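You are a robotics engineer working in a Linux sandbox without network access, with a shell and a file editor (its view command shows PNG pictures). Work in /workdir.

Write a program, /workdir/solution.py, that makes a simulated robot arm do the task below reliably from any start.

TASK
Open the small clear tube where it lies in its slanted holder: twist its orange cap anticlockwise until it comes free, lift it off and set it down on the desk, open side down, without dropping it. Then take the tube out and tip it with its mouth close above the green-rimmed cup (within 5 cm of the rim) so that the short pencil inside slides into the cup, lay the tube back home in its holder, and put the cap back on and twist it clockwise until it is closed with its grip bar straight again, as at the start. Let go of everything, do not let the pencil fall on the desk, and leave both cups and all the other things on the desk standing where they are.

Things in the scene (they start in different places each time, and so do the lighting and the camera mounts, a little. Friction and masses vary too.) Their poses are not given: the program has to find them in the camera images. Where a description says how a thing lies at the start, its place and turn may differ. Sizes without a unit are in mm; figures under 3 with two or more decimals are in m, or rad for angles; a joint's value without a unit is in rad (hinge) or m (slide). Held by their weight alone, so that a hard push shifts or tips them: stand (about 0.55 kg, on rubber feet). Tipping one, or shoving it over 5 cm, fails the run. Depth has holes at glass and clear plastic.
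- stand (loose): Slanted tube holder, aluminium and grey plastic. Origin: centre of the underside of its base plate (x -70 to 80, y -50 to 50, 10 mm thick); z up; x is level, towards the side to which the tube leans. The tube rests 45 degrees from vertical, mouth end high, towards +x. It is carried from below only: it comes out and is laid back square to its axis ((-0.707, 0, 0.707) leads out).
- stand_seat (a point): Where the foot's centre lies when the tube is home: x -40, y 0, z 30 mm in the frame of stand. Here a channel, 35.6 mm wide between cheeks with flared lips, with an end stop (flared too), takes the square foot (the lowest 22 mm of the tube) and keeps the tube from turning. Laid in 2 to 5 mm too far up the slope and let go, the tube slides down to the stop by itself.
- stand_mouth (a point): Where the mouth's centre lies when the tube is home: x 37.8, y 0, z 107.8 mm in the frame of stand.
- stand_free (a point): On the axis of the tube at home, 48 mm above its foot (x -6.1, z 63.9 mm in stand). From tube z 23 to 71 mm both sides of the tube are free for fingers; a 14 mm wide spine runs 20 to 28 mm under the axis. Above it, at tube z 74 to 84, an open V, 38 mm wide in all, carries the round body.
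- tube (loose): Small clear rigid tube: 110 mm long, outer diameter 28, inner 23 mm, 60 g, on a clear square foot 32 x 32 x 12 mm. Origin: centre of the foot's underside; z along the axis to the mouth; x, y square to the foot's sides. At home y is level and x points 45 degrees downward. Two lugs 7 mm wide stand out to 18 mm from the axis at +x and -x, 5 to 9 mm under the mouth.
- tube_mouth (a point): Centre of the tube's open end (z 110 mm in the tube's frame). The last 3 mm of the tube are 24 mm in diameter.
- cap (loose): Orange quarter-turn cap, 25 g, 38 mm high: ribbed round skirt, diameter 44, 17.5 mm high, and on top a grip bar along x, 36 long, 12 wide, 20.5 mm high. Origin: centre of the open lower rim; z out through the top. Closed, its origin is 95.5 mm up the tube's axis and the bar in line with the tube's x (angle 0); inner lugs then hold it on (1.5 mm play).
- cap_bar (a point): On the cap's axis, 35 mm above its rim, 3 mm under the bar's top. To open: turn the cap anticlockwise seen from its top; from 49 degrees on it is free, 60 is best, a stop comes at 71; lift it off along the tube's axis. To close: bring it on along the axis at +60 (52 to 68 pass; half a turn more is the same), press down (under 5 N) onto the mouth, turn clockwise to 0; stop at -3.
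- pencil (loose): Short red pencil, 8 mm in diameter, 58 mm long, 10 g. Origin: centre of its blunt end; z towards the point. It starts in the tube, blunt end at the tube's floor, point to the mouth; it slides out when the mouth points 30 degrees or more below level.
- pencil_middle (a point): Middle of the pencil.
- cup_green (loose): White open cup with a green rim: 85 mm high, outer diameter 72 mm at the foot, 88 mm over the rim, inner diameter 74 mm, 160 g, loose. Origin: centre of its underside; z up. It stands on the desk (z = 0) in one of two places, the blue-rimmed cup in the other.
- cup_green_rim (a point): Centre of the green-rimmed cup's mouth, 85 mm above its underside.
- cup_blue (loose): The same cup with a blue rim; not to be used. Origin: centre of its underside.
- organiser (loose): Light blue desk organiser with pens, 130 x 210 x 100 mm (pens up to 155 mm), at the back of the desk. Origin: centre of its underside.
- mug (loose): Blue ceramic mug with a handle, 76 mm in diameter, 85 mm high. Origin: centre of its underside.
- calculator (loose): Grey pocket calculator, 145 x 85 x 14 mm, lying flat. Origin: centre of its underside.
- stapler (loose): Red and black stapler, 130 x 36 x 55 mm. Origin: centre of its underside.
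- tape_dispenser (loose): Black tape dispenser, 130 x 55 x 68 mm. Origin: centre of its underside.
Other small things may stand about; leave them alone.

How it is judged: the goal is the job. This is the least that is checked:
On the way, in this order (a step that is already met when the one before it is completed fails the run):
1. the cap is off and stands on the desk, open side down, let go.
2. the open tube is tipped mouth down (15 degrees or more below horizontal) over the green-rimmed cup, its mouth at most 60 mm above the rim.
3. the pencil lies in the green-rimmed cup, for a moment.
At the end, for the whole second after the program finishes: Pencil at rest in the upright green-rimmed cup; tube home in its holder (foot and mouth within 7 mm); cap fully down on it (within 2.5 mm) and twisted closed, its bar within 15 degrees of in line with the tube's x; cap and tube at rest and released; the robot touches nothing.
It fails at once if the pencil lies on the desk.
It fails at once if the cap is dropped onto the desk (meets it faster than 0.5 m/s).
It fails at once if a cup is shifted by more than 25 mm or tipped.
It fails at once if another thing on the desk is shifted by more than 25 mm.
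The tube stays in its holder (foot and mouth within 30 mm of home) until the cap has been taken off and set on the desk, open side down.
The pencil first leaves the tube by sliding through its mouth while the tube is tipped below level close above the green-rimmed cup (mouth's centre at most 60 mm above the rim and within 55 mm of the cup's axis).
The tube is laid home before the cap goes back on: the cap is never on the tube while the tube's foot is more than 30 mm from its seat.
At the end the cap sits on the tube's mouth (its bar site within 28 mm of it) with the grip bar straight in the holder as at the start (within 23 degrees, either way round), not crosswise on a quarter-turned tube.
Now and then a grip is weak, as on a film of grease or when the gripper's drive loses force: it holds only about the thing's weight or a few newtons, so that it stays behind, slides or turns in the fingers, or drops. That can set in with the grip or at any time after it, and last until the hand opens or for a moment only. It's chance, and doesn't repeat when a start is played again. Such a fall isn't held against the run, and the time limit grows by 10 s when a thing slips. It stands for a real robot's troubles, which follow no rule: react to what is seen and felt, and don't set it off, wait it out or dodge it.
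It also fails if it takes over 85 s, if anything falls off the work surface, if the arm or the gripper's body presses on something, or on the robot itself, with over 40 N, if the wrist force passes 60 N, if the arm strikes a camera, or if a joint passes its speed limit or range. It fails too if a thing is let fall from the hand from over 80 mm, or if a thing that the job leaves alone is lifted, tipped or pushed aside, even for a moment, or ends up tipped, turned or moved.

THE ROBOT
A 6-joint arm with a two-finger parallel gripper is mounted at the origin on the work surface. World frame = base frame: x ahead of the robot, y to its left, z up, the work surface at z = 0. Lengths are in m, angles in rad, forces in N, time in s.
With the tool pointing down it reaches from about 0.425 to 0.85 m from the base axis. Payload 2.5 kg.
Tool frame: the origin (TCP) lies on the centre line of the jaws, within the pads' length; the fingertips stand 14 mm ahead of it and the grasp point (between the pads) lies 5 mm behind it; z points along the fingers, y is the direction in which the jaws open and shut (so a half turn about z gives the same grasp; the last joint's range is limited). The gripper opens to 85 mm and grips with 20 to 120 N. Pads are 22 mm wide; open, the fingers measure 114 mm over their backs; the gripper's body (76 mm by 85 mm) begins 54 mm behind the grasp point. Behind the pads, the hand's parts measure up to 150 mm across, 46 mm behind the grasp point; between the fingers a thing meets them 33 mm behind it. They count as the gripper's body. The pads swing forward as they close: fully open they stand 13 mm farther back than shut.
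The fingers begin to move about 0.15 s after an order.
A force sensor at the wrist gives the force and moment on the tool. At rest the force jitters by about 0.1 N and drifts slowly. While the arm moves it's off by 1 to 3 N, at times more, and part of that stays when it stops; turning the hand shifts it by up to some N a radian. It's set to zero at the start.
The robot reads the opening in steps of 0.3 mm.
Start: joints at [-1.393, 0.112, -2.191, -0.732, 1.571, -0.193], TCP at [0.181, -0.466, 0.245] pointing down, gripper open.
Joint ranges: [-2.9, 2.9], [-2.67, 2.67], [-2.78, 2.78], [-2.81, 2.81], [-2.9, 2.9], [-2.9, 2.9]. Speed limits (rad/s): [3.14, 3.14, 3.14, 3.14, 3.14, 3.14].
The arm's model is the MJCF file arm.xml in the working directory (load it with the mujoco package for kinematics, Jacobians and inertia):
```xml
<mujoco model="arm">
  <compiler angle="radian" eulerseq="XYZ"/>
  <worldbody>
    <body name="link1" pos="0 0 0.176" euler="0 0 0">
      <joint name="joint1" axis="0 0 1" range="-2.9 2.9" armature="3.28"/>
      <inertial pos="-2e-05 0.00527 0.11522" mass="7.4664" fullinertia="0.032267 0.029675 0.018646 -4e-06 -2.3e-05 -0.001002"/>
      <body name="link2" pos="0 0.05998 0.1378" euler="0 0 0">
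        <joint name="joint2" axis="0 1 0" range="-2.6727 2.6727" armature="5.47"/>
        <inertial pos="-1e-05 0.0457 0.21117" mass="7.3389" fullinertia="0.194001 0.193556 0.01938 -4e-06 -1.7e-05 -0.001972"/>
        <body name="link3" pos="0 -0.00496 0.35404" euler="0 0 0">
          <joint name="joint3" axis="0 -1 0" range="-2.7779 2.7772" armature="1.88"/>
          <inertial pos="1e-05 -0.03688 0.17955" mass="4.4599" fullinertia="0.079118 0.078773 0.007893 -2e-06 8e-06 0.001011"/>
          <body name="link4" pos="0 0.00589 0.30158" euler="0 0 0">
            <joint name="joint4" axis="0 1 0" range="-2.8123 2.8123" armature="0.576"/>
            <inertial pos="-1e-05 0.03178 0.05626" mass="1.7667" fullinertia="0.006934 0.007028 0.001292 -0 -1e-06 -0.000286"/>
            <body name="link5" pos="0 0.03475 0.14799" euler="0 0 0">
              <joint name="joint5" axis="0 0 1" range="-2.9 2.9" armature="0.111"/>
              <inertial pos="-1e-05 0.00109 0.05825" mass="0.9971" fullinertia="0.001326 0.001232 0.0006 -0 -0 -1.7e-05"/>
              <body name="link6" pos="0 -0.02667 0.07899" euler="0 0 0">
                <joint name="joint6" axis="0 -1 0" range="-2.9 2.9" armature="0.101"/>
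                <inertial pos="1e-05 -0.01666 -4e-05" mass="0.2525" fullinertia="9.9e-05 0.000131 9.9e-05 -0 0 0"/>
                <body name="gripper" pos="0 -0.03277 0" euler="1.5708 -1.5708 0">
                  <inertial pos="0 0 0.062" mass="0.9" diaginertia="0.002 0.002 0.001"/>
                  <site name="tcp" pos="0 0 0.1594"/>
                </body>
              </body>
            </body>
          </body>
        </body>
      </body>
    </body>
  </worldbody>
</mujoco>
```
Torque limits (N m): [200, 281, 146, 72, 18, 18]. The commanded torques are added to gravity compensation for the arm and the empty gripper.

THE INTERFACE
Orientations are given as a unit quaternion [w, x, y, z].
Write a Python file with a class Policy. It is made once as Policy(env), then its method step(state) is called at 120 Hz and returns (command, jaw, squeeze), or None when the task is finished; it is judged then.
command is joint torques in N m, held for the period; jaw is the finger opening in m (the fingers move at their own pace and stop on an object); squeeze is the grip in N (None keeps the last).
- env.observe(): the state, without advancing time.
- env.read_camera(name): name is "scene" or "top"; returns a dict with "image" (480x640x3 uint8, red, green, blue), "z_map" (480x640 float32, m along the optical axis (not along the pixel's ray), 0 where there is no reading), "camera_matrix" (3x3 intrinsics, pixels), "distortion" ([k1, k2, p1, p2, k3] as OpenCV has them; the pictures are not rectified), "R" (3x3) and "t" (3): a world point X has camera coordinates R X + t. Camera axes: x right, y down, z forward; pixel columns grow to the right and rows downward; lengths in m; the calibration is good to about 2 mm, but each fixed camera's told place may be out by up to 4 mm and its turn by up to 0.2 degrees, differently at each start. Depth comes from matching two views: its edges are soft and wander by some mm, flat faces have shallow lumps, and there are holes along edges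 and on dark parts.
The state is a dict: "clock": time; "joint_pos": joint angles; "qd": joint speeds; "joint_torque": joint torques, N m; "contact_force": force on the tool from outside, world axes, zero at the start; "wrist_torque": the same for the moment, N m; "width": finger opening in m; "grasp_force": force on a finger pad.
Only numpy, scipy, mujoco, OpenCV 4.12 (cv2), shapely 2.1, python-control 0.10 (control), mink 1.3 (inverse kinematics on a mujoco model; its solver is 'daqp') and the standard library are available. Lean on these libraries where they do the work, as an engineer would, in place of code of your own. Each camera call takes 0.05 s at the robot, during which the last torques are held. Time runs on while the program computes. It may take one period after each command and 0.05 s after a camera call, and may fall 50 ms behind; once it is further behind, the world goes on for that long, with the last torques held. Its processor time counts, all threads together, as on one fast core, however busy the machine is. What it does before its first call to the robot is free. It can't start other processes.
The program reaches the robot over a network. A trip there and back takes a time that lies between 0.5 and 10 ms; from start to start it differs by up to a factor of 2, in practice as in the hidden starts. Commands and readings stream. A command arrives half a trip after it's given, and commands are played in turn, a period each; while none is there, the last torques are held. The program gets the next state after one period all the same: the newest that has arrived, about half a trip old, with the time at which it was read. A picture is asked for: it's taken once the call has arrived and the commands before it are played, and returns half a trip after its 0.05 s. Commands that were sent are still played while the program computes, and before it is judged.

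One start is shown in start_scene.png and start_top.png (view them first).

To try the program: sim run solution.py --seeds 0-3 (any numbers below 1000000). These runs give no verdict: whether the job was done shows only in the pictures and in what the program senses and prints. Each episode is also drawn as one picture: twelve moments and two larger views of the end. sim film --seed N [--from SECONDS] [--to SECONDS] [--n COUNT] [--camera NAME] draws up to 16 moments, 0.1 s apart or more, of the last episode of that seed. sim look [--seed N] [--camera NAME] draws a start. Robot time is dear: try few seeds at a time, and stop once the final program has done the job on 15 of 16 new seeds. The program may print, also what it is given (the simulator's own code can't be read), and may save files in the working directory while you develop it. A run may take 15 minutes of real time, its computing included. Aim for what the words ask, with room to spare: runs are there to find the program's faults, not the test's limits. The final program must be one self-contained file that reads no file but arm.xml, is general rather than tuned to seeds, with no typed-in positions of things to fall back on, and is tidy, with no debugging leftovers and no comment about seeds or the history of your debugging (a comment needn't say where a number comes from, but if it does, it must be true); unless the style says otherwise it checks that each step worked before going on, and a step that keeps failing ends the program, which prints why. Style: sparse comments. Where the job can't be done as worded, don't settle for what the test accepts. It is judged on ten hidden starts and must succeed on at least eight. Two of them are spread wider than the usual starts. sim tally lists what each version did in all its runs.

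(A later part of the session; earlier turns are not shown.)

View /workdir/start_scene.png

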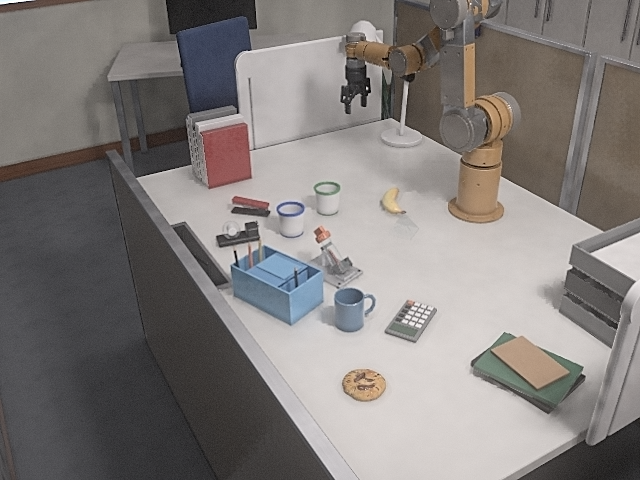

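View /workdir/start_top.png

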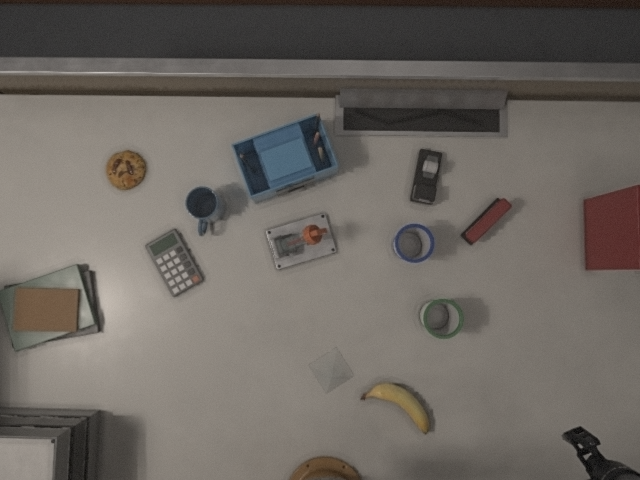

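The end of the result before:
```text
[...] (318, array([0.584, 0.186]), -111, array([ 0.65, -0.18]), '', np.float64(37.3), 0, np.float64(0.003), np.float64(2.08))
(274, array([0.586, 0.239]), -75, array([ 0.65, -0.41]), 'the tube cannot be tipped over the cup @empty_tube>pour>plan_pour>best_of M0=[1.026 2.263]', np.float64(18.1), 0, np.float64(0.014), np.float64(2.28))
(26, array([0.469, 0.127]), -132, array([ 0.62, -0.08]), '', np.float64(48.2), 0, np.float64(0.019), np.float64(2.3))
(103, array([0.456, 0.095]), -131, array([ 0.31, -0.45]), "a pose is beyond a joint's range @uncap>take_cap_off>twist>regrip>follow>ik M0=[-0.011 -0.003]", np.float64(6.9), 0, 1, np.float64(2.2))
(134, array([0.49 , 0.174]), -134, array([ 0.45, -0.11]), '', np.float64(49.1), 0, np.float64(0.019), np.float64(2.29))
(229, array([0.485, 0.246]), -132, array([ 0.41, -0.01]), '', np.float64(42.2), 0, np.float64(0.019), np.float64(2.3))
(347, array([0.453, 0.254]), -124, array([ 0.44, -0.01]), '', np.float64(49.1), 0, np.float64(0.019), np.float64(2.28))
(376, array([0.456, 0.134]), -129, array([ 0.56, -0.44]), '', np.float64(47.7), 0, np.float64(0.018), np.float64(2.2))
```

```bash
cd /workdir; cat > dev/w2.py <<'E'
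exec(open('dev/wide.py').read().split("if __name__")[0])
def plan_pour(s,grip,steepest):
    for c in([.65,-.41],[.74,-.3],[.78,-.1],[.3,-.25]):
      o=[];cup=np.array([*c,.085])
      for az in np.arange(-180,180,24)*DEG:
        poses=[pouring(cup,az,e)@grip for e in(POUR_START,-15*DEG,steepest)];g=s.gap(poses,TUBE_WIDTH,s.load[:-1])
        if g>-1:q=s.arm.ik(poses[0]);o.append((round(az/DEG),round(g*1e3),round(min((s.arm.fk(s.q+x*(q-s.q))@inv(grip))[2,2] for x in(.3,.5,.7,.85)),2)))
      print(c,str(o).replace('np.float64',''))
    raise Failure('x')
P.plan_pour=plan_pour
print(one(274));print(one(3))
E
python dev/w2.py
```

```text
[0.65, -0.41] []
[0.74, -0.3] []
[0.78, -0.1] []
[0.3, -0.25] [(36, 30, (0.3))]
(274, array([0.586, 0.239]), -75, array([ 0.65, -0.41]), 'x @empty_tube>pour>plan_pour M0=[1.026 2.263]', np.float64(18.1), 0, np.float64(0.014), np.float64(2.28))
[0.65, -0.41] [(-180, 30, (0.28)), (-156, 30, (0.29)), (-132, 29, (0.29)), (-108, 30, (0.27)), (-84, 28, (0.24)), (12, 30, (-0.06)), (36, 30, (0.02)), (60, 30, (0.1)), (84, 30, (0.17)), (108, 30, (0.2))]
[0.74, -0.3] [(-132, 28, (0.29)), (-108, 29, (0.28)), (-84, 26, (0.25)), (36, 15, (-0.01)), (60, 15, (0.07)), (84, 30, (0.15)), (108, 30, (0.19))]
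[0.78, -0.1] [(-132, -6, (0.29)), (-108, -14, (0.29)), (-84, -14, (0.27)), (60, 9, (0.02)), (84, 17, (0.1)), (108, 17, (0.16))]
[0.3, -0.25] [(-180, 13, (0.29)), (-132, 30, (0.29)), (36, 30, (0.1)), (60, 30, (0.16)), (84, 30, (0.2))]
(3, array([0.554, 0.109]), -97, array([ 0.56, -0.12]), 'x @empty_tube>pour>plan_pour M0=[0.608 1.862]', np.float64(17.0), 0, np.float64(0.035), np.float64(1.91))
```

```bash
cd /workdir && cat src/e_task.py
```

```bash
cd /workdir && cat src/a_base.py src/c_arm.py src/d_motion.py; cat dev/wide.py; cat dev/w2.py
```

```text


# ---------------------------------------------------------------- the job

CAP_FREE = 61 * DEG
CAP_JAW, TUBE_JAW, SKIRT_JAW = 0.032, 0.048, 0.064
TIP_CLEARANCE = 0.0025
LEANS = np.array([0, 8, -8, 16, -16, 24, -24, 32, -32]) * DEG
NUDGES = np.array([[0, 0], [1.6, 0], [-1.6, 0], [0, 1.4], [0, -1.4], [3.2, 0], [-3.2, 0]]) / 1000
HOVER = shift(x=-0.055, z=0.0035)
CAP_SPHERES = np.array([[0, 0, 0.014, 0.025]])
TUBE_SPHERES = np.array([[0, 0, 0.008, 0.023], [0, 0, 0.04, 0.017], [0, 0, 0.07, 0.017], [0, 0, 0.098, 0.019]])
STAND_SPHERES = np.array([[-0.034, 0, 0.036, 0.036], [0.021, 0, 0.078, 0.025], [0.02, 0, 0.03, 0.025]])
POUR_START = 12 * DEG


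def bar_grip(pitch, flip):
    """Hand pose in the cap's frame, the fingertips just clear of the skirt."""
    height = SKIRT_HEIGHT + TIP_CLEARANCE + 0.011 * abs(np.sin(pitch))
    return shift(z=height) @ turn("y", pitch) @ turn("x", np.pi) @ turn("z", flip) @ shift(z=-fingertip(0))


def tube_grip(pitch, flip, depth=0.005):
    """Hand pose in the tube's frame, at its centre of mass."""
    return shift(z=0.046) @ turn("y", np.pi / 2 + pitch) @ turn("z", flip) @ shift(z=depth)


def pouring(rim, azimuth, elevation):
    """Tube pose with the mouth over the cup and the foot clear of rim height."""
    height = 0.024 + 0.038 * (elevation + 42 * DEG) ** 2
    return (shift(*rim) @ turn("z", azimuth) @ shift(-0.012, 0, height)
            @ turn("y", np.pi / 2 - elevation) @ shift(z=-TUBE_LENGTH))


def upright(cap):
    return shift(*(cap @ CAP_MIDDLE)[:2, 3]) @ turn("z", heading(cap[:, 0]))


def best_of(options, complaint):
    """The choice with the highest merit among (merit, choice) pairs."""
    merit, choice = max(options, key=lambda o: o[0], default=(-1, None))
    if merit < -0.03:
        raise Failure(complaint)
    return choice


class Policy(Robot):
    def __init__(self, env):
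        super().__init__(env)
        self.script = self.run()
        self.calibrated, self.tippings = False, 0
        self.cap_sure = self.roll_sure = True

    def step(self, state):
        self.sense(state)
        try:
            next(self.script)
        except StopIteration:
            return None
        except Failure as failure:
            self.say(f"giving up: {failure}")
            return None
        return self.command()

    def run(self):
        yield from self.survey()
        yield from self.attempt(self.uncap, "the cap stands on the desk")
        yield from self.attempt(self.empty_tube, "the pencil is in the cup and the tube is home")
        yield from self.attempt(self.recap, "the cap is closed")

    def attempt(self, stage, aim):
        for tries_left in range(4, -1, -1):
            try:
                yield from stage()
                self.say(aim)
                return
            except Setback as setback:
                self.say(setback)
                if not tries_left:
                    yield from self.release(max(self.jaw, self.width + 0.016))
                    raise Failure(f"five tries, and still not so that {aim}") from None
            yield from self.regroup()

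    # ------------------------------------------------------------ where things are

    @property
    def home(self):
        return self.stand @ TUBE_IN_STAND

    @property
    def cap_seat(self):
        return self.home @ CAP_ON_TUBE

    @property
    def cap_on_tube(self):
        return deviation(self.cap, self.cap_seat, CAP_MIDDLE)[0] < 0.016

    @property
    def tube_home(self):
        ends = [[0, 0, 0], [0, 0, TUBE_LENGTH]]
        return norm(apply(self.tube, ends) - apply(self.home, ends), axis=1).max() < 0.0065

    def cap_angle(self, cap):
        angle = heading((inv(self.cap_seat) @ cap)[:, 0])
        return (angle + 60 * DEG) % np.pi - 60 * DEG

    def note(self, **poses):
        """Record where things rest; None for one that is in the hand."""
        for name, pose in poses.items():
            self.obstacles.pop(name, None)
            if pose is not None:
                setattr(self, name, pose)
                spheres = {"stand": STAND_SPHERES, "tube": TUBE_SPHERES, "cap": CAP_SPHERES}[name]
                self.obstacles[name] = placed(pose, spheres)

    def survey(self):
        self.first_views = top, _ = yield from self.look(frames=3)
        self.note(stand=find_stand(top))
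        self.note(tube=self.home, cap=self.cap_seat)
        self.cup = find_cup(top)
        self.desk = Desk(top, self.stand, self.hand)
        self.plan_cap_grips()
        self.jaw = CAP_JAW
        self.say(f"holder at {self.stand[:2, 3].round(3)}, {heading(self.stand[:, 0]) / DEG:.0f} degrees; "
                 f"green cup at {self.cup[:2].round(3)}")

    def calibrate(self, correction):
        """Make both cameras agree with where the cap was felt to be."""
        top, scene = self.first_views
        top.camera.offset = correction
        self.cup = self.cup + correction
        outlines = (cap_outline([scene], self.cap), self.cap), (tube_outline([scene], self.tube), self.tube)
        error, _ = refine(lambda p: -sum(o.score(shift(*(p @ scene.R[:2])) @ pose) for o, pose in outlines),
                          [0, 0], [0.005, 0.005])
        scene.camera.offset = -error @ scene.R[:2]
        for view in self.first_views:
            view.camera.memorise(view, self.tube)
        self.calibrated = True

    def confirm_tube(self, views):
        """Whether the tube is seen to lie at home."""
        outline = tube_outline(views, self.home)
        pose = outline.fit(self.home, "xyzXY")[0]
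        distance, angle = deviation(pose, self.home, TUBE_MIDDLE)
        self.say(f"DBG tube {distance*1e3:.1f} {angle/DEG:.1f} {np.round(outline.agreement(pose), 2)} {outline.score(pose)-outline.score(self.home):.0f}")
        as_good = outline.against(self.home) < outline.against(pose) + 22
        near = distance < (0.011 if self.cap_on_tube else 0.005) and angle < 4 * DEG
        return max(outline.agreement(pose)) > 0.4 and (as_good or near)

    def confirm_cap(self, views):
        """Whether the cap is seen about where it was left; if so, its pose is brought up to date."""
        outline = cap_outline(views, self.cap)
        pose = outline.fit(self.cap, "xyzZ" if self.cap_on_tube else "xyZ")[0]
        distance, _ = deviation(pose, self.cap, CAP_MIDDLE)
        angle = abs(heading((inv(self.cap) @ pose)[:, 0]))
        self.say(f"DBG cap {distance*1e3:.1f} {angle/DEG:.1f} {np.round(outline.agreement(pose), 2)} {outline.score(pose)-outline.score(self.cap):.0f}")
        if distance > 0.005 or outline.agreement(pose)[0] < 0.4:
            return False
        if distance > 0.002 or angle > 12 * DEG:
            self.note(cap=pose)
            self.cap_sure = False
        return True

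    def back_off(self):
        hand = self.hand
        goals = [hand @ shift(z=-d) for d in (0.055, 0.04, 0.025)] + [shift(z=0.03) @ hand]
        for goal in goals:
            if self.gap([goal], self.jaw, ignore=self.obstacles) > -0.02:
                yield from self.line(goal)
                return

    def park(self, azimuth):
        azimuth = np.clip(azimuth, -1.15, 1.0)
        yield from self.travel(turn("z", azimuth) @ shift(0.48, 0, 0.25) @ turn("x", np.pi))

    def regroup(self):
        """Let go, stand back and find out where holder, tube and cap now are."""
        yield from self.release(max(self.jaw, (self.held or self.width) + 0.02))
        yield from self.back_off()
        self.note(tube=self.tube, cap=self.cap)
        if not self.calibrated:
            yield from self.park(-1.15)
            yield from self.survey()
            return
        here = heading(self.hand[:, 3])
        for azimuth in (None, here - 0.8, here + 0.9):
            if azimuth is not None:
                yield from self.park(azimuth)
            views = yield from self.look()
            if azimuth is None:
                if (self.cap_sure or self.cap_on_tube) and self.confirm_tube(views) and self.confirm_cap(views):
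                    self.note(tube=self.home)
                    return
                continue
            self.note(stand=track_stand(views[0], self.stand))
            tube = self.home if self.confirm_tube(views) else find_tube(views)
            cap = self.cap if self.cap_sure and self.confirm_cap(views) else find_cap(views, self.cap_seat)
            if tube is not None and cap is not None:
                self.cap_sure &= cap is self.cap
                self.note(tube=tube, cap=cap)
                self.roll_sure &= deviation(tube, self.home, TUBE_MIDDLE)[0] < 0.008
                self.say(f"tube at {tube[:3, 3].round(3)} along {tube[:3, 2].round(2)}, "
                         f"cap at {cap[:3, 3].round(3)} along {cap[:3, 2].round(2)}")
                return
        raise Failure(f"the {'tube' if tube is None else 'cap'} is nowhere to be seen")

    # ------------------------------------------------------------ the cap

    def on_cap(self, grip, angle, lift=0.0, aside=0.0):
        return self.cap_seat @ shift(z=lift) @ turn("z", angle) @ shift(x=aside) @ grip

    def rate_grip(self, grip, places):
        """Merit of a grip on the bar over these (angle, lift, aside): clearance, joint room, little lean."""
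        poses = [self.on_cap(grip, *place) for place in places]
        gap = self.gap(poses, CAP_JAW, ignore=self.obstacles)
        if gap == -1:
            return gap
        joints = abs(np.array([self.arm.ik(p) for p in poses])).max(0)
        room = min((self.arm.limits - joints).min(), 0.03)
        return min(gap, 0.012) + 0.3 * room - 0.015 * abs(grip[0, 2]) - 0.001 * joints[5]

    def plan_cap_grips(self):
        """The grip for lifting: along the axis, or leaning if the elbow would near its stop."""
        options = []
        for flip in (0, np.pi):
            closed = max(self.rate_grip(bar_grip(pitch, flip), [(0,)]) for pitch in LEANS)
            for pitch, lift in grid(LEANS, [0.028, 0.021]):
                merit = self.rate_grip(bar_grip(pitch, flip), [(CAP_FREE,), (CAP_FREE, lift)])
                options.append((merit + closed + 0.4 * lift, (flip, bar_grip(pitch, flip), lift)))
        self.flip, self.cap_grip, self.cap_lift = best_of(options, "the cap is out of the arm's reach")

    def cap_way_in(self, angle, above):
        """Grip and standoff from which to reach the cap on the tube: up the axis, or else along the bar."""
        options = [(self.rate_grip(grip, [(angle, above), (angle, lift, aside)]) - cost,
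                    (grip, self.on_cap(grip, angle, lift, aside)))
                   for grip in (bar_grip(pitch, self.flip) for pitch in LEANS)
                   for lift, aside, cost in ((above + 0.03, 0, 0), (above + 0.002, -0.042, 0.001))]
        return best_of(options, "the hand cannot get at the cap")

    def feel_cap_on_tube(self):
        """Feel for the skirt and the bar, which the first time also tells the holder's exact place.

        Returns the cap's angle, or None if it hung loose on the mouth and now stands on the desk."""
        yield from self.pause()
        angle = self.cap_angle(self.cap)
        above = 0.006 + max((inv(self.cap_seat) @ self.cap)[2, 3], 0)
        grip, standoff = self.cap_way_in(angle, above)
        self.jaw = CAP_JAW
        yield from self.travel(standoff)
        yield from self.approach(self.on_cap(grip, angle, above), speed=0.08)
        expected = above + TIP_CLEARANCE - (fingertip(0) - fingertip(self.width)) * grip[2, 2]
        early = expected - (yield from self.probe(-self.home[:3, 2], expected + 0.011))
        if early < -0.0105:
            raise Setback("the cap is not where it was seen")
        if not self.calibrated:
            along = early * np.sqrt(2) * self.stand[:3, 0]
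            self.note(stand=shift(*along) @ self.stand)
            yield from self.line(self.on_cap(grip, angle))
            across = (yield from self.centre_on(BAR_WIDTH)) * [1, 1, 0]
            self.note(stand=shift(*across) @ self.stand)
            self.note(tube=self.home, cap=self.cap_seat)
            yield from self.pause()
            self.calibrate(along + across)
            self.plan_cap_grips()
            self.say(f"DBG touch {early*1414:.1f} {across @ self.stand[:3, 1]*1e3:.1f} pitch {grip[0,2]:.2f} {self.cap_grip[0,2]:.2f} {self.cap_lift}")
        elif early > 0.004:
            self.say("the cap hangs loose on the mouth")
            yield from self.line(self.on_cap(grip, angle, early))
            yield from self.grip(BAR_WIDTH)
            self.take("cap", grip, CAP_SPHERES)
            yield from self.line(self.on_cap(grip, angle, self.cap_lift), speed=0.07)
            yield from self.set_cap_down(grip)
            return None
        return angle

    def regrip(self, grip, angle):
        """Hold the cap on the tube with this grip, letting go first if the hand has to move for it."""
        pose = self.on_cap(grip, angle)
        distance, lean = deviation(self.hand, pose, np.eye(4))
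        if distance > 0.001 or lean > DEG:
            jaw = BAR_WIDTH + 0.012 + 0.025 * lean
            if self.width < jaw - 0.006:
                yield from self.release(jaw)
            if not (yield from self.follow(self.way_round_bar(pose, angle), limit=6 + 15 * lean)):
                raise Setback("the cap does not sit fully down")
        yield from self.grip(BAR_WIDTH)

    def way_round_bar(self, goal, angle):
        """Path of the open fingers to a new grip, tilted sideways on the way if a joint needs it."""
        straight, bar = between(self.hand, goal), self.on_cap(shift(z=SKIRT_HEIGHT), angle)
        for tilt in np.array([0, 7, -7, 14, -14]) * DEG:
            def path(s, tilt=tilt):
                return bar @ turn("x", tilt * np.sin(np.pi * s)) @ inv(bar) @ straight(s)
            if self.gap([path(s) for s in np.linspace(0.05, 0.95, 13)], self.jaw, ignore=self.obstacles) > -1:
                return path
        return straight

    def twist(self, angle, end):
        """Turn the cap on the tube, in stages if no single grip can go all the way."""
        while abs(end - angle) > 0.1 * DEG:
            yield from self.pause()
            options = []
            for share in (1, 0.7, 0.5, 0.3):
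                stop = angle + share * (end - angle)
                places = [(a,) for a in np.linspace(angle, stop, 4)]
                options += [(self.rate_grip(bar_grip(p, self.flip), places), (bar_grip(p, self.flip), stop)) for p in LEANS]
                if max(merit for merit, _ in options) > -0.03:
                    break
            grip, stop = best_of(options, "the arm cannot turn the cap")
            yield from self.regrip(grip, angle)
            grip = inv(self.cap_seat @ turn("z", angle)) @ self.hand
            if not (yield from self.follow(lambda s: self.on_cap(grip, angle + s * (stop - angle)),
                                           least=0.3 + 0.7 * abs(stop - angle), limit=22)):
                raise Setback("the cap does not turn")
            angle = stop
< truncated lines 316-482 >
...d from self.travel(pick @ shift(z=-0.05))
        yield from self.approach(pick)
        yield from self.grip(SKIRT_WIDTH)
        self.take("cap", grip, CAP_SPHERES)
        yield from self.line(shift(z=0.04) @ pick)
        yield from self.travel(shift(z=0.04) @ cap @ grip)
        yield from self.line(shift(z=0.012) @ cap @ grip)
        yield from self.probe(-UP, 0.02, speed=0.02)
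        yield from self.release(SKIRT_JAW)
        self.note(cap=upright(cap))
        yield from self.back_off()
        cap = find_cap((yield from self.look()), self.cap_seat)
        if cap is None or cap[2, 2] < 0.8:
            raise Setback("the cap is not upright yet")
        self.note(cap=cap)

    def centre_cap(self):
        """Squeeze the skirt along the bar, so that the cap stands exactly where it is thought to."""
        poses = [self.cap @ turn("z", side) @ shift(z=0.02) @ turn("x", np.pi) for side in (-np.pi / 2, np.pi / 2)]
        poses = [p for p in poses if self.gap([p, shift(z=0.045) @ p], SKIRT_JAW, ignore=["cap"]) > 0]
        if poses:
            yield from self.reach_cap(min(poses, key=lambda p: abs(self.arm.ik(p) - self.q)[5]), SKIRT_JAW)
            yield from self.grip(SKIRT_WIDTH)
            yield from self.release(SKIRT_JAW)

    def recap(self):
        angle = (yield from self.feel_cap_on_tube()) if self.cap_on_tube else None
        if angle is None:
            yield from self.bring_tube_home()
            if not self.roll_sure:
                yield from self.square_tube()
            yield from self.tidy_cap()
            angle = CAP_FREE
            for _ in range(2):
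                if not self.cap_sure:
                    yield from self.centre_cap()
                yield from self.pause()
                yield from self.pick_cap(*best_of(self.cap_picks([self.cap_grip], CAP_JAW), "the cap is out of reach"))
                if (yield from self.put_cap_on()):
                    break
            else:
                raise Setback("the cap does not go on")
        yield from self.twist(angle, -DEG)
        if self.weak:
            yield from self.grip(BAR_WIDTH)
        yield from self.release(CAP_JAW)
        grip, standoff = self.cap_way_in(0, 0.006)
        yield from self.line(self.on_cap(grip, 0, 0.006))
        yield from self.line(standoff)
        for parked in (False, True):
            if parked:
                yield from self.park(heading(self.stand[:, 3]) - 0.8)
            views = yield from self.look(frames=3)
            self.note(cap=self.cap_seat)
            if self.confirm_cap(views) and abs(self.cap_angle(self.cap)) < 12 * DEG:
                return
        raise Setback("the cap does not sit straight on the tube")

    def put_cap_on(self):
        """Slide the held cap onto the mouth; if it will not go, stand it on the desk again."""
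        yield from self.travel(self.on_cap(self.cap_grip, CAP_FREE, self.cap_lift))
        grip = yield from self.seen_cap_grip(self.cap_grip)
        nudges = list(NUDGES)
        for _ in range(len(NUDGES) + 1):
            if not nudges or grip[:3, 2] @ self.cap_grip[:3, 2] < 0.9:
                break
            start = self.on_cap(shift(*nudges.pop(0)) @ grip, CAP_FREE, 0.018)
            if self.gap([start], BAR_WIDTH, ignore=self.obstacles) == -1:
                break
            if (yield from self.line(start, speed=0.08, limit=4)):
                yield from self.probe(-self.home[:3, 2], 0.025, speed=0.018, force=2.5)
            lift = (inv(self.cap_seat) @ self.hand @ inv(grip))[2, 3]
            if lift > 0.005:
                grip, before = (yield from self.seen_cap_grip(grip)), grip
                lift = (inv(self.cap_seat) @ self.hand @ inv(grip))[2, 3]
                nudges = nudges if grip is before else list(NUDGES)
            self.say(f"DBG cap on {lift*1e3:.1f}")
            if lift < -0.006:
                break
            if lift < 0.005:
                self.note(cap=self.cap_seat @ turn("z", CAP_FREE))
                yield from self.line(shift(*(0.0003 * self.home[:3, 2])) @ self.hand, least=0.15)
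                return True
            yield from self.line(shift(*(0.004 * self.home[:3, 2])) @ self.hand, least=0.2)
        self.say("the cap does not go on: gripping it afresh on the desk")
        yield from self.line(self.on_cap(self.cap_grip, CAP_FREE, self.cap_lift))
        yield from self.set_cap_down(grip)
        self.cap_sure = False
        self.note(stand=track_stand((yield from self.look())[0], self.stand))
        self.note(tube=self.home)
        return False

    # ------------------------------------------------------------ the tube

    def empty_tube(self):
        for _ in range(3):
            if self.tippings:
                yield from self.bring_tube_home()
                if self.pencil_has_gone((yield from self.look())[0]):
                    return
            grip = yield from self.pick_tube()
            yield from self.lay_tube((yield from self.pour(grip)))
        raise Setback("the pencil is still in the tube")

    def bring_tube_home(self):
        if not self.tube_home:
            yield from self.lay_tube((yield from self.pick_tube()))

    def plan_tube_grip(self, tubes):
        options = []
        for tube in tubes:
            for pitch in np.array([0, 10, 20, 30, 40] + [-15, -30] * (not self.tube_home)) * DEG:
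                for flip in (0, np.pi):
                    tips = apply(tube @ tube_grip(pitch, flip), box(0.011, 0.02, 0, fingertip(TUBE_WIDTH)))
                    grip = tube_grip(pitch, flip, 0.005 - np.clip(0.003 - tips[:, 2].min(), 0, 0.012))
                    poses = [pose @ grip @ shift(z=z) for pose in (tube, self.home) for z in (0, -0.055)]
                    gap = self.gap(poses + [self.home @ HOVER @ grip], TUBE_JAW, ignore=["tube", "stand"])
                    if gap > -1:
                        if not self.tube_home:
                            gap = min(gap, 0.02 + self.gap(poses[:2], TUBE_JAW, ignore=["tube"]))
                        twist = max(abs(self.arm.ik(p)[5]) for p in poses)
                        options.append((min(gap, 0.022) - 0.01 * abs(pitch) - 0.001 * twist, (tube, grip)))
        return best_of(options, "the tube is out of reach")

    def pick_tube(self):
        """Take the tube from wherever it is; returns the hand's pose in the tube's frame."""
        yield from self.pause()
        at_home, axis = self.tube_home, self.tube[:3, 2]
        if at_home:
            tubes = [self.home]
        elif axis[2] > 0.95:
            tubes = [self.tube @ turn("z", k * np.pi / 2) for k in range(4)]
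        else:
            tubes = [shift(*self.tube[:3, 3]) @ turn("z", heading(axis)) @ turn("y", np.arccos(axis[2]))]
        tube, grip = self.plan_tube_grip(tubes)
        self.jaw = TUBE_JAW
        yield from self.travel(tube @ grip @ shift(z=-0.055))
        yield from self.approach(tube @ grip, speed=0.14 if at_home else 0.07)
        if at_home:
            side = yield from self.centre_on(TUBE_WIDTH)
            self.say(f"DBG tube side {side @ self.stand[:3, 1]*1e3:.1f}")
            self.note(stand=shift(*np.clip(side[:2], -0.002, 0.002)) @ self.stand)
            self.note(tube=self.home)
        yield from self.grip(TUBE_WIDTH)
        self.take("tube", grip, TUBE_SPHERES)
        if at_home:
            yield from self.line(self.home @ shift(x=-0.003, z=0.002) @ grip, least=0.25)
            yield from self.line(self.home @ HOVER @ grip, speed=0.14)
        else:
            yield from self.line(shift(z=0.03) @ self.hand, speed=0.12)
            raised = shift(z=0.06) @ tube @ TUBE_MIDDLE @ turn("y", -20 * DEG) @ inv(TUBE_MIDDLE) @ grip
            if tube[2, 2] < 0.3 and self.gap([raised], TUBE_WIDTH, self.load) > 0:
                yield from self.line(raised)
        return grip

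    def seen_grip(self, grip, views, slack=1.0):
        """The grip, corrected if the tube is seen to have slid or turned in the fingers."""
        tube = self.hand @ inv(grip)
        outline = tube_outline(views, tube)
        guesses = [tube @ shift(x, 0, z) @ grip @ turn("y", a) @ inv(grip) for x, z, a in
                   grid([0, 0.008], [-0.024, -0.012, 0, 0.012, 0.024], np.arange(-45, 46, 15) * DEG)]
        pose, score = max((outline.fit(g, "xzY", 80) for g in (tube, max(guesses, key=outline.score))),
                          key=lambda result: result[1])
        distance, angle = deviation(pose, tube, TUBE_MIDDLE)
        self.say(f"DBG held tube {distance*1e3:.1f} {angle/DEG:.1f} {np.round(outline.agreement(pose), 2)} {score-outline.score(tube):.0f} {outline.against(tube)-outline.against(pose):.0f}")
        self.check_load()
        if (distance > 0.003 * slack or angle > 4 * DEG * slack) and outline.against(tube) > outline.against(pose) + 11 * slack:
            self.say(f"the tube has moved in the fingers by {distance * 1e3:.0f} mm and {angle / DEG:.0f} degrees")
            grip = inv(pose) @ self.hand
            self.load = placed(inv(grip), TUBE_SPHERES)
        return grip

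    def plan_pour(self, grip, steepest):
        """Direction in which to tip the tube: room around it, a free way there, the mouth up until then."""
        ranked, options = [], []
        for azimuth in np.arange(-180, 180, 12) * DEG:
            poses = [pouring(self.cup, azimuth, e) @ grip for e in (POUR_START, -15 * DEG, steepest)]
            gap = self.gap(poses, TUBE_WIDTH, self.load[:-1])
            if gap > -0.005:
                joints = np.array([self.q] + [self.arm.ik(p) for p in poses])
                on_the_way = [self.arm.fk(self.q + s * (joints[1] - self.q)) @ inv(grip) for s in (0.3, 0.5, 0.7, 0.85)]
                if min(tube[2, 2] for tube in on_the_way) > 0.02:
                    ranked.append((min(gap, 0.018) - 0.003 * abs(np.diff(joints, axis=0)).max(1).sum(), azimuth))
        for merit, azimuth in sorted(ranked, reverse=True)[:8]:
            lack = max(self.route(pouring(self.cup, azimuth, POUR_START) @ grip)[1], 0)
            options.append((merit - lack, azimuth))
            if lack < 0.002:
                break
        return best_of(options, "the tube cannot be tipped over the cup") if options or self.tube_home else None

    def pour(self, grip):
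        """Tip the tube over the cup, unless the grip is unsound; returns the grip as it now is."""
        planned, steepest = grip, -(42 + 8 * min(self.tippings, 2)) * DEG

        def unsound():
            distance, angle = deviation(inv(grip), inv(planned), shift(z=0.046))
            return self.weak or distance > 0.012 or angle > 15 * DEG

        grip = self.seen_grip(grip, (yield from self.look()), slack=1 if self.tube_home else 2)
        if unsound():
            return grip
        azimuth = self.plan_pour(grip, steepest)
        if azimuth is None:
            return grip
        yield from self.travel(pouring(self.cup, azimuth, POUR_START) @ grip)
        grip = self.seen_grip(grip, (yield from self.look()), slack=2)
        if unsound():
            return grip

        def tipping(s):
            return pouring(self.cup, azimuth, POUR_START + s * (steepest - POUR_START)) @ grip
        yield from self.travel(tipping(0))
        self.tippings += 1
        yield from self.follow(tipping, least=1.5)
        yield from self.wait(0.5)
        yield from self.follow(lambda s: tipping(1 - s))
        return grip

    def pencil_has_gone(self, top):
        first, steps = self.first_views[0], np.arange(-0.12, 0.12, 0.0025)
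        around = grid(steps, steps, [0])
        radius = norm(around, axis=1)
        self.say(f"DBG pencil {pencil_contrast(first, self.home):.4f} {pencil_contrast(top, self.home):.4f} cup {reddened(top, first, self.cup + around[radius < 0.036]):.3f} {top.hidden(self.cup)}")
        if reddened(top, first, self.cup + around[radius < 0.036]) > 0.03:
            return True
        if pencil_contrast(top, self.home) > 0.008:
            self.say("the pencil has not come out")
            return False
        beside = self.cup * [1, 1, 0] + around[radius > 0.05]
        beside = beside[(self.desk.room(beside[:, :2]) > 0.01) & (norm(beside - self.cap[:3, 3], axis=1) > 0.05)]
        if len(beside) and reddened(top, first, beside) > 0.07:
            raise Failure("the pencil has missed the cup")
        self.say("the pencil has left the tube, but the inside of the cup is not in full view")
        return True

    def lay_tube(self, grip):
        for extra in (0, 0.004, -0.002):
            for _ in range(3):
                yield from self.travel(self.home @ HOVER @ grip)
                grip, before = self.seen_grip(grip, (yield from self.look())), grip
                if grip is before:
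                    break
            above = self.home @ shift(x=-0.02, z=HOVER[2, 3] + extra) @ grip
            if (yield from self.line(above, speed=0.09, limit=5)):
                short = 0.02 - (yield from self.probe(self.home[:3, 0], 0.028, speed=0.022))
                self.say(f"DBG tube short {short*1e3:.1f}")
                if short < 0.007:
                    break
            self.say("the tube does not go into the holder")
            yield from self.line(self.home @ HOVER @ grip)
        else:
            yield from self.probe(self.home[:3, 0], 0.06, speed=0.03)
        yield from self.release(TUBE_JAW)
        self.note(tube=self.home)
        yield from self.back_off()
        if not self.confirm_tube((yield from self.look())):
            raise Setback("the tube is not home")

    def square_tube(self):
        """Feel whether the lugs point sideways after a fall, and if so give the tube a quarter turn."""
        def pose(angle, up=0.0, out=0.0, flip=0.0):
            return self.home @ shift(x=-out, z=0.109 + up) @ turn("z", angle) @ turn("x", np.pi) @ turn("z", flip)

        options = []
        for flip in (0, np.pi):
            for end in (-np.pi / 2, np.pi / 2):
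                poses = [pose(a, u, o, flip) for a in (0, end) for u, o in ((0, 0), (0.026, 0), (0.004, 0.046))]
                gap = self.gap(poses, 0.055, ignore=self.obstacles)
                if gap > -1:
                    options.append((min(gap, 0.01) - 0.002 * abs(self.arm.ik(poses[0]) - self.q)[5], (flip, end)))
        flip, end = best_of(options, "the tube's mouth is out of reach")
        self.jaw = 0.055
        yield from self.travel(pose(0, 0.026, 0, flip))
        yield from self.approach(pose(0, 0, 0, flip))
        yield from self.set_jaw(0)
        if self.width > 0.030:
            self.say("the tube lies a quarter turn off")
            yield from self.grip(0.0345)
            for waypoint in ((0, 0.004, 0.046), (end, 0.004, 0.046), (end, 0.003, 0.012)):
                yield from self.line(pose(*waypoint, flip), speed=0.1)
            yield from self.probe(self.home[:3, 0], 0.015, speed=0.02)
        yield from self.release(0.055)
        yield from self.line(self.hand @ shift(z=-0.022))
        self.roll_sure = True
```

```text
"""Uncap the tube, pour its pencil into the green cup, lay it home and cap it again.

The cameras find the things, touch refines the holder's place, and every step is checked.
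The task is a generator that yields once per control period.
"""
from collections import deque
from functools import cached_property

import cv2
import mujoco
import numpy as np
from numpy.lib.stride_tricks import sliding_window_view
from numpy.linalg import inv, norm
from scipy import ndimage
from scipy.optimize import minimize
from scipy.spatial import cKDTree
from scipy.spatial.transform import Rotation

cv2.setNumThreads(1)

DT = 1 / 120
DEG = np.pi / 180
UP = np.array([0.0, 0.0, 1.0])


class Failure(Exception):
    """The job cannot go on."""


class Setback(Exception):
    """A step went wrong; the hand may open and the step be tried again."""


def shift(x=0.0, y=0.0, z=0.0):
    pose = np.eye(4)
    pose[:3, 3] = x, y, z
    return pose


def turn(axis, angle):
    i, j = {"x": (1, 2), "y": (2, 0), "z": (0, 1)}[axis]
    pose = np.eye(4)
    pose[i, i] = pose[j, j] = np.cos(angle)
    pose[j, i], pose[i, j] = np.sin(angle), -np.sin(angle)
    return pose


def apply(pose, points):
    return np.asarray(points) @ pose[:3, :3].T + pose[:3, 3]


def heading(vector):
    return np.arctan2(vector[1], vector[0])


def ease(s):
    return s ** 3 * (10 - 15 * s + 6 * s * s)


def ring(radius, z, n=16):
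    a = np.arange(n) * 2 * np.pi / n
    return np.c_[radius * np.cos(a), radius * np.sin(a), np.full(n, z)]


def box(half_x, half_y, low, high):
    return np.array([[x, y, z] for x in (-half_x, half_x) for y in (-half_y, half_y) for z in (low, high)])


def placed(pose, spheres):
    return np.c_[apply(pose, spheres[:, :3]), spheres[:, 3]]


def resting(pose, parts):
    """The same pose, raised or lowered until the thing just touches the desk."""
    return shift(z=-apply(pose, np.vstack(parts))[:, 2].min()) @ pose


def deviation(a, b, middle):
    """Distance between a thing's middles in two poses, and the angle between its axes."""
    return norm(((a - b) @ middle)[:3, 3]), np.arccos(np.clip(a[:3, 2] @ b[:3, 2], -1, 1))


TUBE_IN_STAND = shift(-0.040, 0, 0.030) @ turn("y", 45 * DEG)
TUBE_LENGTH = 0.110
TUBE_WIDTH = 0.028
CAP_ON_TUBE = shift(z=0.0955)
SKIRT_HEIGHT = 0.0175
SKIRT_WIDTH = 0.044
BAR_WIDTH = 0.012
CUP_HEIGHT = 0.085
SCREWS = np.array([[x, y, 0.011] for x in (-0.062, 0.072) for y in (-0.042, 0.042)])
CAP_PARTS = (np.r_[ring(0.022, 0), ring(0.022, SKIRT_HEIGHT)], box(0.018, 0.006, SKIRT_HEIGHT, 0.038))
TUBE_PARTS = (box(0.016, 0.016, 0, 0.012), np.r_[ring(0.014, 0.012), ring(0.014, 0.107), ring(0.012, TUBE_LENGTH)],
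              box(0.018, 0.0035, 0.101, 0.105))
CAP_MIDDLE = shift(z=0.016)
TUBE_MIDDLE = shift(z=0.055)


# ---------------------------------------------------------------- the arm

class Unreachable(Failure):
    """The arm cannot take this pose."""


class Arm:
    """Kinematics, rough shape and joint servo."""

    SHOULDER, UPPER, FORE, WRIST, HAND, SIDE = 0.3138, 0.35404, 0.30158, 0.22698, 0.21884, 0.09566
    COULOMB = np.array([2.7, 5.5, 2.4, 1.6, 0.34, 0.35])
    VISCOUS = np.array([2.6, 4.1, 1.5, 1.1, 0.22, 0.18])
    BANDWIDTH = 25.0

    def __init__(self):
        self.model = mujoco.MjModel.from_xml_path("arm.xml")
        self.model.opt.gravity[:] = 0
        self.data = mujoco.MjData(self.model)
        self.limits = self.model.jnt_range[:, 1] - 0.006
        self.integral = np.zeros(6)
        self.history = deque(maxlen=4)
        self.motor = None

    def fk(self, q):
        self.data.qpos[:] = q
        mujoco.mj_kinematics(self.model, self.data)
        pose = shift(*self.data.site_xpos[0])
        pose[:3, :3] = self.data.site_xmat[0].reshape(3, 3)
        return pose

    def ik(self, pose, give=0.0):
        """Closed form for the start's branch; the elbow may stay up to `give` short, at its stop."""
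        x, y, z = pose[:3, :3].T
        wrist = pose[:3, 3] - self.HAND * z
        q1 = heading(wrist) - np.arcsin(min(self.SIDE / np.hypot(*wrist[:2]), 1))
        out, side = np.array([np.cos(q1), np.sin(q1), 0]), np.array([-np.sin(q1), np.cos(q1), 0])
        pitch = np.arctan2(-z[2], z @ out)
        link = np.sin(pitch) * out + np.cos(pitch) * UP
        joint4 = wrist - self.WRIST * link
        a, b = joint4 @ out, joint4[2] - self.SHOULDER
        bend = (a * a + b * b - self.UPPER ** 2 - self.FORE ** 2) / (2 * self.UPPER * self.FORE)
        if abs(bend) > 0.995 or abs(z @ side) > 0.96 or pitch < 0:
            raise Unreachable("a pose is out of the arm's reach")
        elbow = np.arccos(bend)
        if elbow < self.limits[2] + give:
            elbow = min(elbow, self.limits[2])
        q2 = np.arctan2(a, b) - np.arctan2(self.FORE * np.sin(elbow), self.UPPER + self.FORE * np.cos(elbow))
        q = np.array([q1, q2, -elbow, pitch - q2 - elbow, np.arccos(-z @ side), -np.arctan2(link @ y, link @ x)])
        if (abs(q) > self.limits).any():
            raise Unreachable("a pose is beyond a joint's range")
        return q

    def shape(self, q, jaw):
        """Spheres (x, y, z, radius) around hand and wrist, and their gap to the desk and the base."""
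        pose = self.fk(q)
        finger, knuckle = jaw / 2 + 0.007, 0.034 + 0.18 * jaw
        hand = np.array([[0, s * y, z, r] for s in (-1, 1) for y, z, r in
                         ((finger, 0.002, 0.011), (finger + 0.003, -0.02, 0.014), (knuckle, -0.052, 0.026))]
                        + [[0, 0, z, 0.043] for z in (-0.09, -0.13, -0.175, -0.225)])
        hand[:, :3] = apply(pose, hand[:, :3])
        joint4, (out, side, link) = self.data.xpos[4], self.data.xmat[4].reshape(3, 3).T
        wrist = [[*(joint4 + 0.035 * side + d * link), 0.04] for d in (0.06, 0.11, 0.16)]
        wrist += [[*(joint4 + d * side), 0.055] for d in (0.035, -0.025, -0.085)]
        spheres = np.r_[hand, wrist]
        to_base = joint4 @ [np.cos(q[0]), np.sin(q[0]), 0] - 0.09
        return spheres, min((hand[6:, 2] - hand[6:, 3]).min(), min(w[2] - w[3] for w in wrist) - 0.04, to_base)

    def rest(self):
        self.integral[:] = 0
        self.history.clear()
        self.motor = None

    def torque(self, target, state):
        """Computed torque; the target is delayed a little so that its derivatives are known."""
        self.history.extend([target] * (1 if self.history else 4))
        q0, q1, q2, q3 = self.history
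        w, speed = self.BANDWIDTH, (q3 - q1) / (2 * DT)
        error = q1 - state["joint_pos"]
        rate = (q2 - q0) / (2 * DT) - state["qd"]
        leak = np.where(abs(speed) < 0.002, 8 * DT, 0)
        self.integral = np.clip((1 - leak) * self.integral + error * DT, -0.002, 0.002)

        # The joints are springy: angles are read at the link, speeds at the motor.
        self.motor = state["joint_pos"] if self.motor is None else self.motor + state["qd"] * DT
        twist = self.motor - state["joint_pos"]
        self.motor = self.motor - 8 * DT * twist
        correction = w * w * (error - 0.7 * twist + 5 * self.integral) + 1.8 * w * rate

        self.data.qpos[:], self.data.qvel[:] = state["joint_pos"], speed
        mujoco.mj_forward(self.model, self.data)
        feedback, torque = np.zeros(6), np.zeros(6)
        mujoco.mj_mulM(self.model, self.data, feedback, correction)
        mujoco.mj_mulM(self.model, self.data, torque, np.clip((q3 - 2 * q2 + q1) / DT ** 2, -8, 8))
        sliding = np.clip(speed / 0.004 + np.clip(error / 0.0006, -0.6, 0.6), -1, 1)
        return torque + feedback + self.data.qfrc_bias + self.COULOMB * sliding + self.VISCOUS * speed


# ---------------------------------------------------------------- moving and gripping

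NOTHING = np.zeros((0, 4))
AMPLE = 0.03
SQUEEZE = 40.0
ELBOW_GIVE = 0.06
ARCHES = ((0, 0), (0, 3), (3, 2), (0, 6), (6, 5), (-6, 5), (0, 10), (7, 11), (-9, 10), (0, 16), (8, 20), (-9, 18))


def fingertip(jaw):
    """How far the fingertips stand ahead of the TCP at this opening."""
    return float(np.interp(jaw, [0, 0.015, 0.03, 0.045, 0.06, 0.085], [0.014, 0.014, 0.0135, 0.0118, 0.0089, 0.001]))


def between(a, b):
    """Straight path from pose a to pose b, as a function of 0..1."""
    rotation = Rotation.from_matrix(a[:3, :3].T @ b[:3, :3]).as_rotvec()

    def path(s):
        pose = a.copy()
        pose[:3, :3] = a[:3, :3] @ cv2.Rodrigues(s * rotation)[0]
        pose[:3, 3] += s * (b[:3, 3] - a[:3, 3])
        return pose
    return path


class Robot:
    """Motion and gripping primitives; those that take time are generators."""

    def __init__(self, env):
        self.env, self.arm = env, Arm()
        self.state = env.observe()
        self.q = self.state["joint_pos"].copy()
        self.jaw = 0.085
        self.wrenches = deque(maxlen=12)
        self.coasting = False
        self.cameras = {"top": Camera(), "scene": Camera()}
        self.desk, self.obstacles = None, {}
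        self.held, self.load = None, NOTHING

    def say(self, text):
        print(f"{self.state['clock']:5.1f} s  {text}")

    def sense(self, state):
        self.state = state
        self.wrenches.append(np.r_[state["contact_force"], state["wrist_torque"]])

    def command(self):
        torque = np.zeros(6) if self.coasting else self.arm.torque(self.q, self.state)
        return torque, self.jaw, SQUEEZE

    @property
    def hand(self):
        return self.arm.fk(self.q)

    @property
    def width(self):
        return self.state["width"]

    @property
    def weak(self):
        return self.state["grasp_force"] < 0.4 * SQUEEZE

    def wrench(self, count=12):
        return np.mean(list(self.wrenches)[-count:], 0)

    def check_load(self):
        if self.held and self.width < self.held - 0.004:
            raise Setback("the thing has slipped from the fingers")

    def wait(self, seconds):
        for _ in range(round(seconds / DT)):
            yield

    def pause(self):
        """Leave the arm to its joint friction, so that it stands still while the program is busy."""
        if self.arm.history:
            yield from self.wait(0.08)
        self.coasting = True
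        yield
        self.coasting = False
        self.arm.rest()

    def look(self, frames=2):
        yield from self.pause()
        return [View([self.env.read_camera(name) for _ in range(frames)], camera)
                for name, camera in self.cameras.items()]

    def gaps(self, poses, jaw, load=NOTHING, ignore=(), airborne=False):
        """Clearance of arm and load in each hand pose; -1 throughout if one is out of reach."""
        try:
            shapes = [self.arm.shape(self.arm.ik(pose), jaw) for pose in poses]
        except Unreachable:
            return np.full(len(poses), -1.0)
        spheres = np.array([np.r_[body, placed(pose, load)] for pose, (body, _) in zip(poses, shapes)])
        gaps = self.desk.gaps(spheres)
        if airborne:
            gaps = np.minimum(gaps, spheres[..., 2] - spheres[..., 3])
        for name, other in self.obstacles.items():
            if name not in ignore:
                apart = norm(spheres[..., None, :3] - other[:, :3], axis=-1) - other[:, 3]
                gaps = np.minimum(gaps, apart.min(-1) - spheres[..., 3])
        return np.minimum(gaps.min(1), [min(fixed, AMPLE) for _, fixed in shapes])

    def gap(self, *args, **options):
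        return self.gaps(*args, **options).min()

    def follow(self, path, speed=0.2, least=0.35, limit=25.0):
        """Run along a path of hand poses; stops and returns False if the force changes by over `limit`."""
        poses = np.array([path(s) for s in np.linspace(0, 1, 9)])
        joints = 8 * abs(np.diff([self.arm.ik(p, ELBOW_GIVE) for p in poses], axis=0)).max()
        length = norm(np.diff(poses[:, :3, 3], axis=0), axis=1).sum()
        duration = max(least, 1.875 * length / speed, 1.875 * joints / 2.3,
                       np.sqrt(5.8 * joints / 6.5), np.sqrt(5.8 * length / 1.5))
        steps, zero = int(duration / DT), self.wrench()
        for i in range(1, steps + 1):
            self.q = self.arm.ik(path(ease(i / steps)), ELBOW_GIVE)
            yield
            if norm((self.wrench(2) - zero)[:3]) > limit or (self.held and self.width < self.held - 0.004):
                yield from self.brake()
                self.check_load()
                return False
        return True

    def brake(self):
        velocity = self.arm.history[-1] - self.arm.history[-2]
        for share in np.linspace(1, 0, 2 + int(abs(velocity).max() / DT ** 2 / 8))[1:]:
            self.q = self.q + share * velocity
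            yield

    def line(self, goal, **options):
        return (yield from self.follow(between(self.hand, goal), **options))

    def approach(self, goal, speed=0.1):
        """Bring the open fingers around a thing."""
        if not (yield from self.line(goal, speed=speed, limit=6)):
            raise Setback("the fingers met something on the way in")

    def route(self, goal):
        """Joint-space path, arched (cm outward, cm up) as far as needed; and the clearance it still lacks."""
        start, jaw = self.hand, max(self.jaw, self.width)
        q0, q1 = self.q, self.arm.ik(goal)
        end_gaps = self.gaps([start, goal], jaw, self.load, airborne=True)
        outward = (start + goal)[:3, 3] * [1, 1, 0]
        outward /= norm(outward)
        shares = (1 - np.cos(np.linspace(0, np.pi, 20)[1:-1])) / 2
        best = None
        for out, up in ARCHES:
            def path(s, arch=0.01 * (out * outward + up * UP)):
                return shift(*(arch * np.sin(np.pi * s))) @ self.arm.fk(q0 + s * (q1 - q0))
            poses = np.array([path(s) for s in shares])
            from_ends = norm(poses[:, None, :3, 3] - [start[:3, 3], goal[:3, 3]], axis=-1)
            wanted = np.minimum((end_gaps - 0.002 + 0.25 * from_ends).min(1), 0.022)
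            lack = (wanted - self.gaps(poses, jaw, self.load, airborne=True)).max()
            if best is None or lack < best[1] - 0.001:
                best = path, lack
            if lack <= 0:
                break
        return best

    def travel(self, goal):
        if norm(self.hand - goal) < 1e-3:
            return
        yield from self.pause()
        path, lack = self.route(goal)
        if lack > 0.025:
            raise Unreachable("there is no free way for the arm")
        if not (yield from self.follow(path, speed=0.6, limit=30)):
            raise Failure("the arm has run into something")

    def probe(self, direction, distance, speed=0.014, force=2.0):
        """Advance until something pushes back; returns the distance covered."""
        yield from self.wait(0.15)
        start, zero, covered, pace = self.hand, self.wrench(), 0.0, 0.0
        while covered < distance:
            pace = min(speed, pace + 0.15 * DT)
            covered += pace * DT
            self.q = self.arm.ik(shift(*(covered * direction)) @ start, ELBOW_GIVE)
            yield
            self.check_load()
            if (zero - self.wrench(2))[:3] @ direction > force:
                covered = (self.arm.fk(self.state["joint_pos"]) - start)[:3, 3] @ direction
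                self.q = self.arm.ik(shift(*(covered * direction)) @ start, ELBOW_GIVE)
                self.arm.rest()
                break
        yield
        return covered

    def set_jaw(self, jaw):
        """Move the fingers and wait until they stand still."""
        self.jaw = jaw
        widths = deque(maxlen=8)
        yield from self.wait(0.17)
        for _ in range(150):
            widths.append(self.width)
            if len(widths) == widths.maxlen and np.ptp(widths) < 0.0004:
                return
            yield

    def release(self, jaw):
        self.held, self.load = None, NOTHING
        yield from self.set_jaw(jaw)

    def centre_on(self, size):
        """Close slowly; if one pad meets the thing early, move over. Returns that move."""
        start, zero = self.hand, self.wrench()
        while self.state["grasp_force"] < 0.01 and self.width > size - 0.001:
            zero = self.wrench()
            self.jaw = max(self.jaw - 0.028 * DT, 0)
            yield
        offset = max(self.width - size, 0) / 2
        yield from self.wait(0.05)
        offset *= -np.sign((self.wrench(6) - zero)[3:] @ start[:3, 0]) * (offset > 0.0002)
        yield from self.line(start @ shift(y=offset), least=0.2)
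        return offset * start[:3, 1]

    def grip(self, size):
        """Close on a supported thing, afresh if the grip is weak."""
        for _ in range(3):
            if self.jaw > 0:
                yield from self.set_jaw(0)
            if not self.weak and -0.004 < self.width - size < 0.003:
                self.held = self.width
                return
            if not self.weak or self.width < size - 0.005:
                raise Setback(f"the fingers closed to {self.width * 1e3:.0f} mm instead of {size * 1e3:.0f}")
            self.say("weak grip: gripping again")
            yield from self.release(max(size, self.width) + 0.016)
        raise Setback("the grip stays weak")
import pickle,sys,traceback,collections
exec(open('solution.py').read())
from multiprocessing import Pool
BASE=[]
for k in range(10):
    d=pickle.load(open(f'data/s{k}.pkl','rb'));top=View(d['top'][:3],Camera());S=find_stand(top);BASE.append((Desk(top,S,shift(.181,-.466,.245)),S,find_cup(top)))
class Env:
    def observe(s):return dict(clock=0,joint_pos=np.array([-1.393,0.112,-2.191,-0.732,1.571,-0.193]),width=.085,grasp_force=40)
class V:
    def hidden(s,p):return False
class P(Policy):
    T=0;lacks=0;worst=1
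    def say(s,t):s.msgs.append(str(t))
    def look(s,frames=2):
        s.T+=.35;return [V(),V()]
        yield
    def wait(s,t):s.T+=t;yield
    def pause(s):s.T+=.09;yield
    def survey(s):
        s.note(stand=s.S);s.note(tube=s.home,cap=s.cap_seat);s.plan_cap_grips();s.jaw=CAP_JAW;yield
    def calibrate(s,c):s.calibrated=True
    confirm_tube=confirm_cap=pencil_has_gone=lambda s,v:True
    def seen_grip(s,g,v,slack=1):return g
    def seen_cap_grip(s,g):
        return g
        yield
    def route(s,g):
        r=super().route(g);s.lacks=max(s.lacks,r[1]);return r
    def follow(s,path,speed=.2,least=.35,limit=0):
        poses=np.array([path(x) for x in np.linspace(0,1,25)]);Q=np.array([s.arm.ik(p,ELBOW_GIVE) for p in poses]);j=24*abs(np.diff(Q,axis=0)).max();L=norm(np.diff(poses[:,:3,3],axis=0),axis=1).sum()
        j8=8*abs(np.diff(Q[::3],axis=0)).max();T=max(least,1.875*L/speed,1.875*j8/2.3,np.sqrt(5.8*j8/6.5),np.sqrt(5.8*L/1.5));s.T+=T
        x=np.linspace(0,1,200);s.vmax=max(getattr(s,'vmax',0),(abs(np.diff([np.interp(ease(x),np.linspace(0,1,25),Q[:,i]) for i in range(6)],axis=1)).max()*199/T))
        assert abs(Q[0]-s.q).max()<2e-3,'jump'
        s.worst=min(s.worst,min(s.desk.gaps(np.r_[s.arm.shape(q,s.width)[0],placed(p,s.load)]).min() for p,q in zip(poses,Q)))
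        s.q=Q[-1];return True
        yield
    def probe(s,d,dist,speed=.014,force=0):
        n=sys._getframe(1).f_code.co_name;c={'feel_cap_on_tube':dist-.011,'set_cap_down':.0042,'lay_tube':.02,'put_cap_on':.018}[n];s.T+=.2+c/speed
        s.q=s.arm.ik(shift(*(c*d))@s.hand,ELBOW_GIVE);return c
        yield
    def set_jaw(s,j):s.jaw=j;s.state['width']=j;s.T+=.4;yield
    def centre_on(s,z):
        s.T+=1;return np.zeros(3)
        yield
    def grip(s,z):s.jaw=0;s.state['width']=s.held=z;s.T+=.3;yield
    @property
    def width(s):return s.jaw if s.jaw>0 else s.state['width']
def one(i):
    r=np.random.default_rng(i);D,S0,c0=BASE[i%10]
    th=D.things.data;th=th[norm(th[:,:2]-c0[:2],axis=1)>.06];cl=D.clutter.data;cl=cl[(norm(cl-c0[:2],axis=1)>.08)&(norm(cl-S0[:2,3],axis=1)>.125)];T=cKDTree(cl)
    while 1:
        az,rr=r.uniform(-.08,.62),r.uniform(.42,.7);S=shift(rr*np.cos(az),rr*np.sin(az))@turn('z',r.uniform(-138,-42)*DEG);c=np.array([r.uniform(.3,.75),r.uniform(-.45,0),.085])
        plate=apply(S,grid(np.arange(-.07,.081,.01),np.arange(-.05,.051,.01),[0]))[:,:2]
        if T.query(plate)[0].min()>.003 and T.query(c[:2])[0]>.045 and norm(plate-c[:2],axis=1).min()>.06 and .4<norm(c[:2])<.78:break
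    d=Desk.__new__(Desk);d.things=cKDTree(np.r_[th,np.vstack([c+ring(.043,-z,30) for z in(0,.025,.05)])]);d.clutter=cKDTree(np.r_[cl,plate,(c+ring(.048,0,30))[:,:2],[c[:2]]])
    p=P(Env());p.msgs=[];p.S,p.cup,p.desk=S,c,d;err=''
    try:
        for _ in p.script:pass
    except Exception as e:err=str(e)+' @'+'>'.join(f.name for f in traceback.extract_tb(e.__traceback__)[3:])
    A=Arm();A.limits=A.limits+10
    try:err=err and err+' M0=%s'%(A.model.jnt_range[:,1]-abs(A.ik(S@TUBE_IN_STAND@CAP_ON_TUBE@bar_grip(0,0))))[2:4].round(3)
    except Unreachable:err+=' M0=none'
    return i,S[:2,3].round(3),round(heading(S[:,0])/DEG),c[:2].round(2),err,round(p.T,1),round(p.lacks,3),round(p.worst,3),round(getattr(p,'vmax',0),2)
if __name__=='__main__':
    R=Pool(4).map(one,range(int(sys.argv[1])))
    for r in R:
        if r[4] or r[6]>.01 or r[7]<.005 or r[8]>2.7:print(*r)
    print(sum(bool(r[4]) for r in R),len(R),np.percentile([r[5] for r in R],[50,95,100]))
exec(open('dev/wide.py').read().split("if __name__")[0])
def plan_pour(s,grip,steepest):
    for c in([.65,-.41],[.74,-.3],[.78,-.1],[.3,-.25]):
      o=[];cup=np.array([*c,.085])
      for az in np.arange(-180,180,24)*DEG:
        poses=[pouring(cup,az,e)@grip for e in(POUR_START,-15*DEG,steepest)];g=s.gap(poses,TUBE_WIDTH,s.load[:-1])
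        if g>-1:q=s.arm.ik(poses[0]);o.append((round(az/DEG),round(g*1e3),round(min((s.arm.fk(s.q+x*(q-s.q))@inv(grip))[2,2] for x in(.3,.5,.7,.85)),2)))
      print(c,str(o).replace('np.float64',''))
    raise Failure('x')
P.plan_pour=plan_pour
print(one(274));print(one(3))
```

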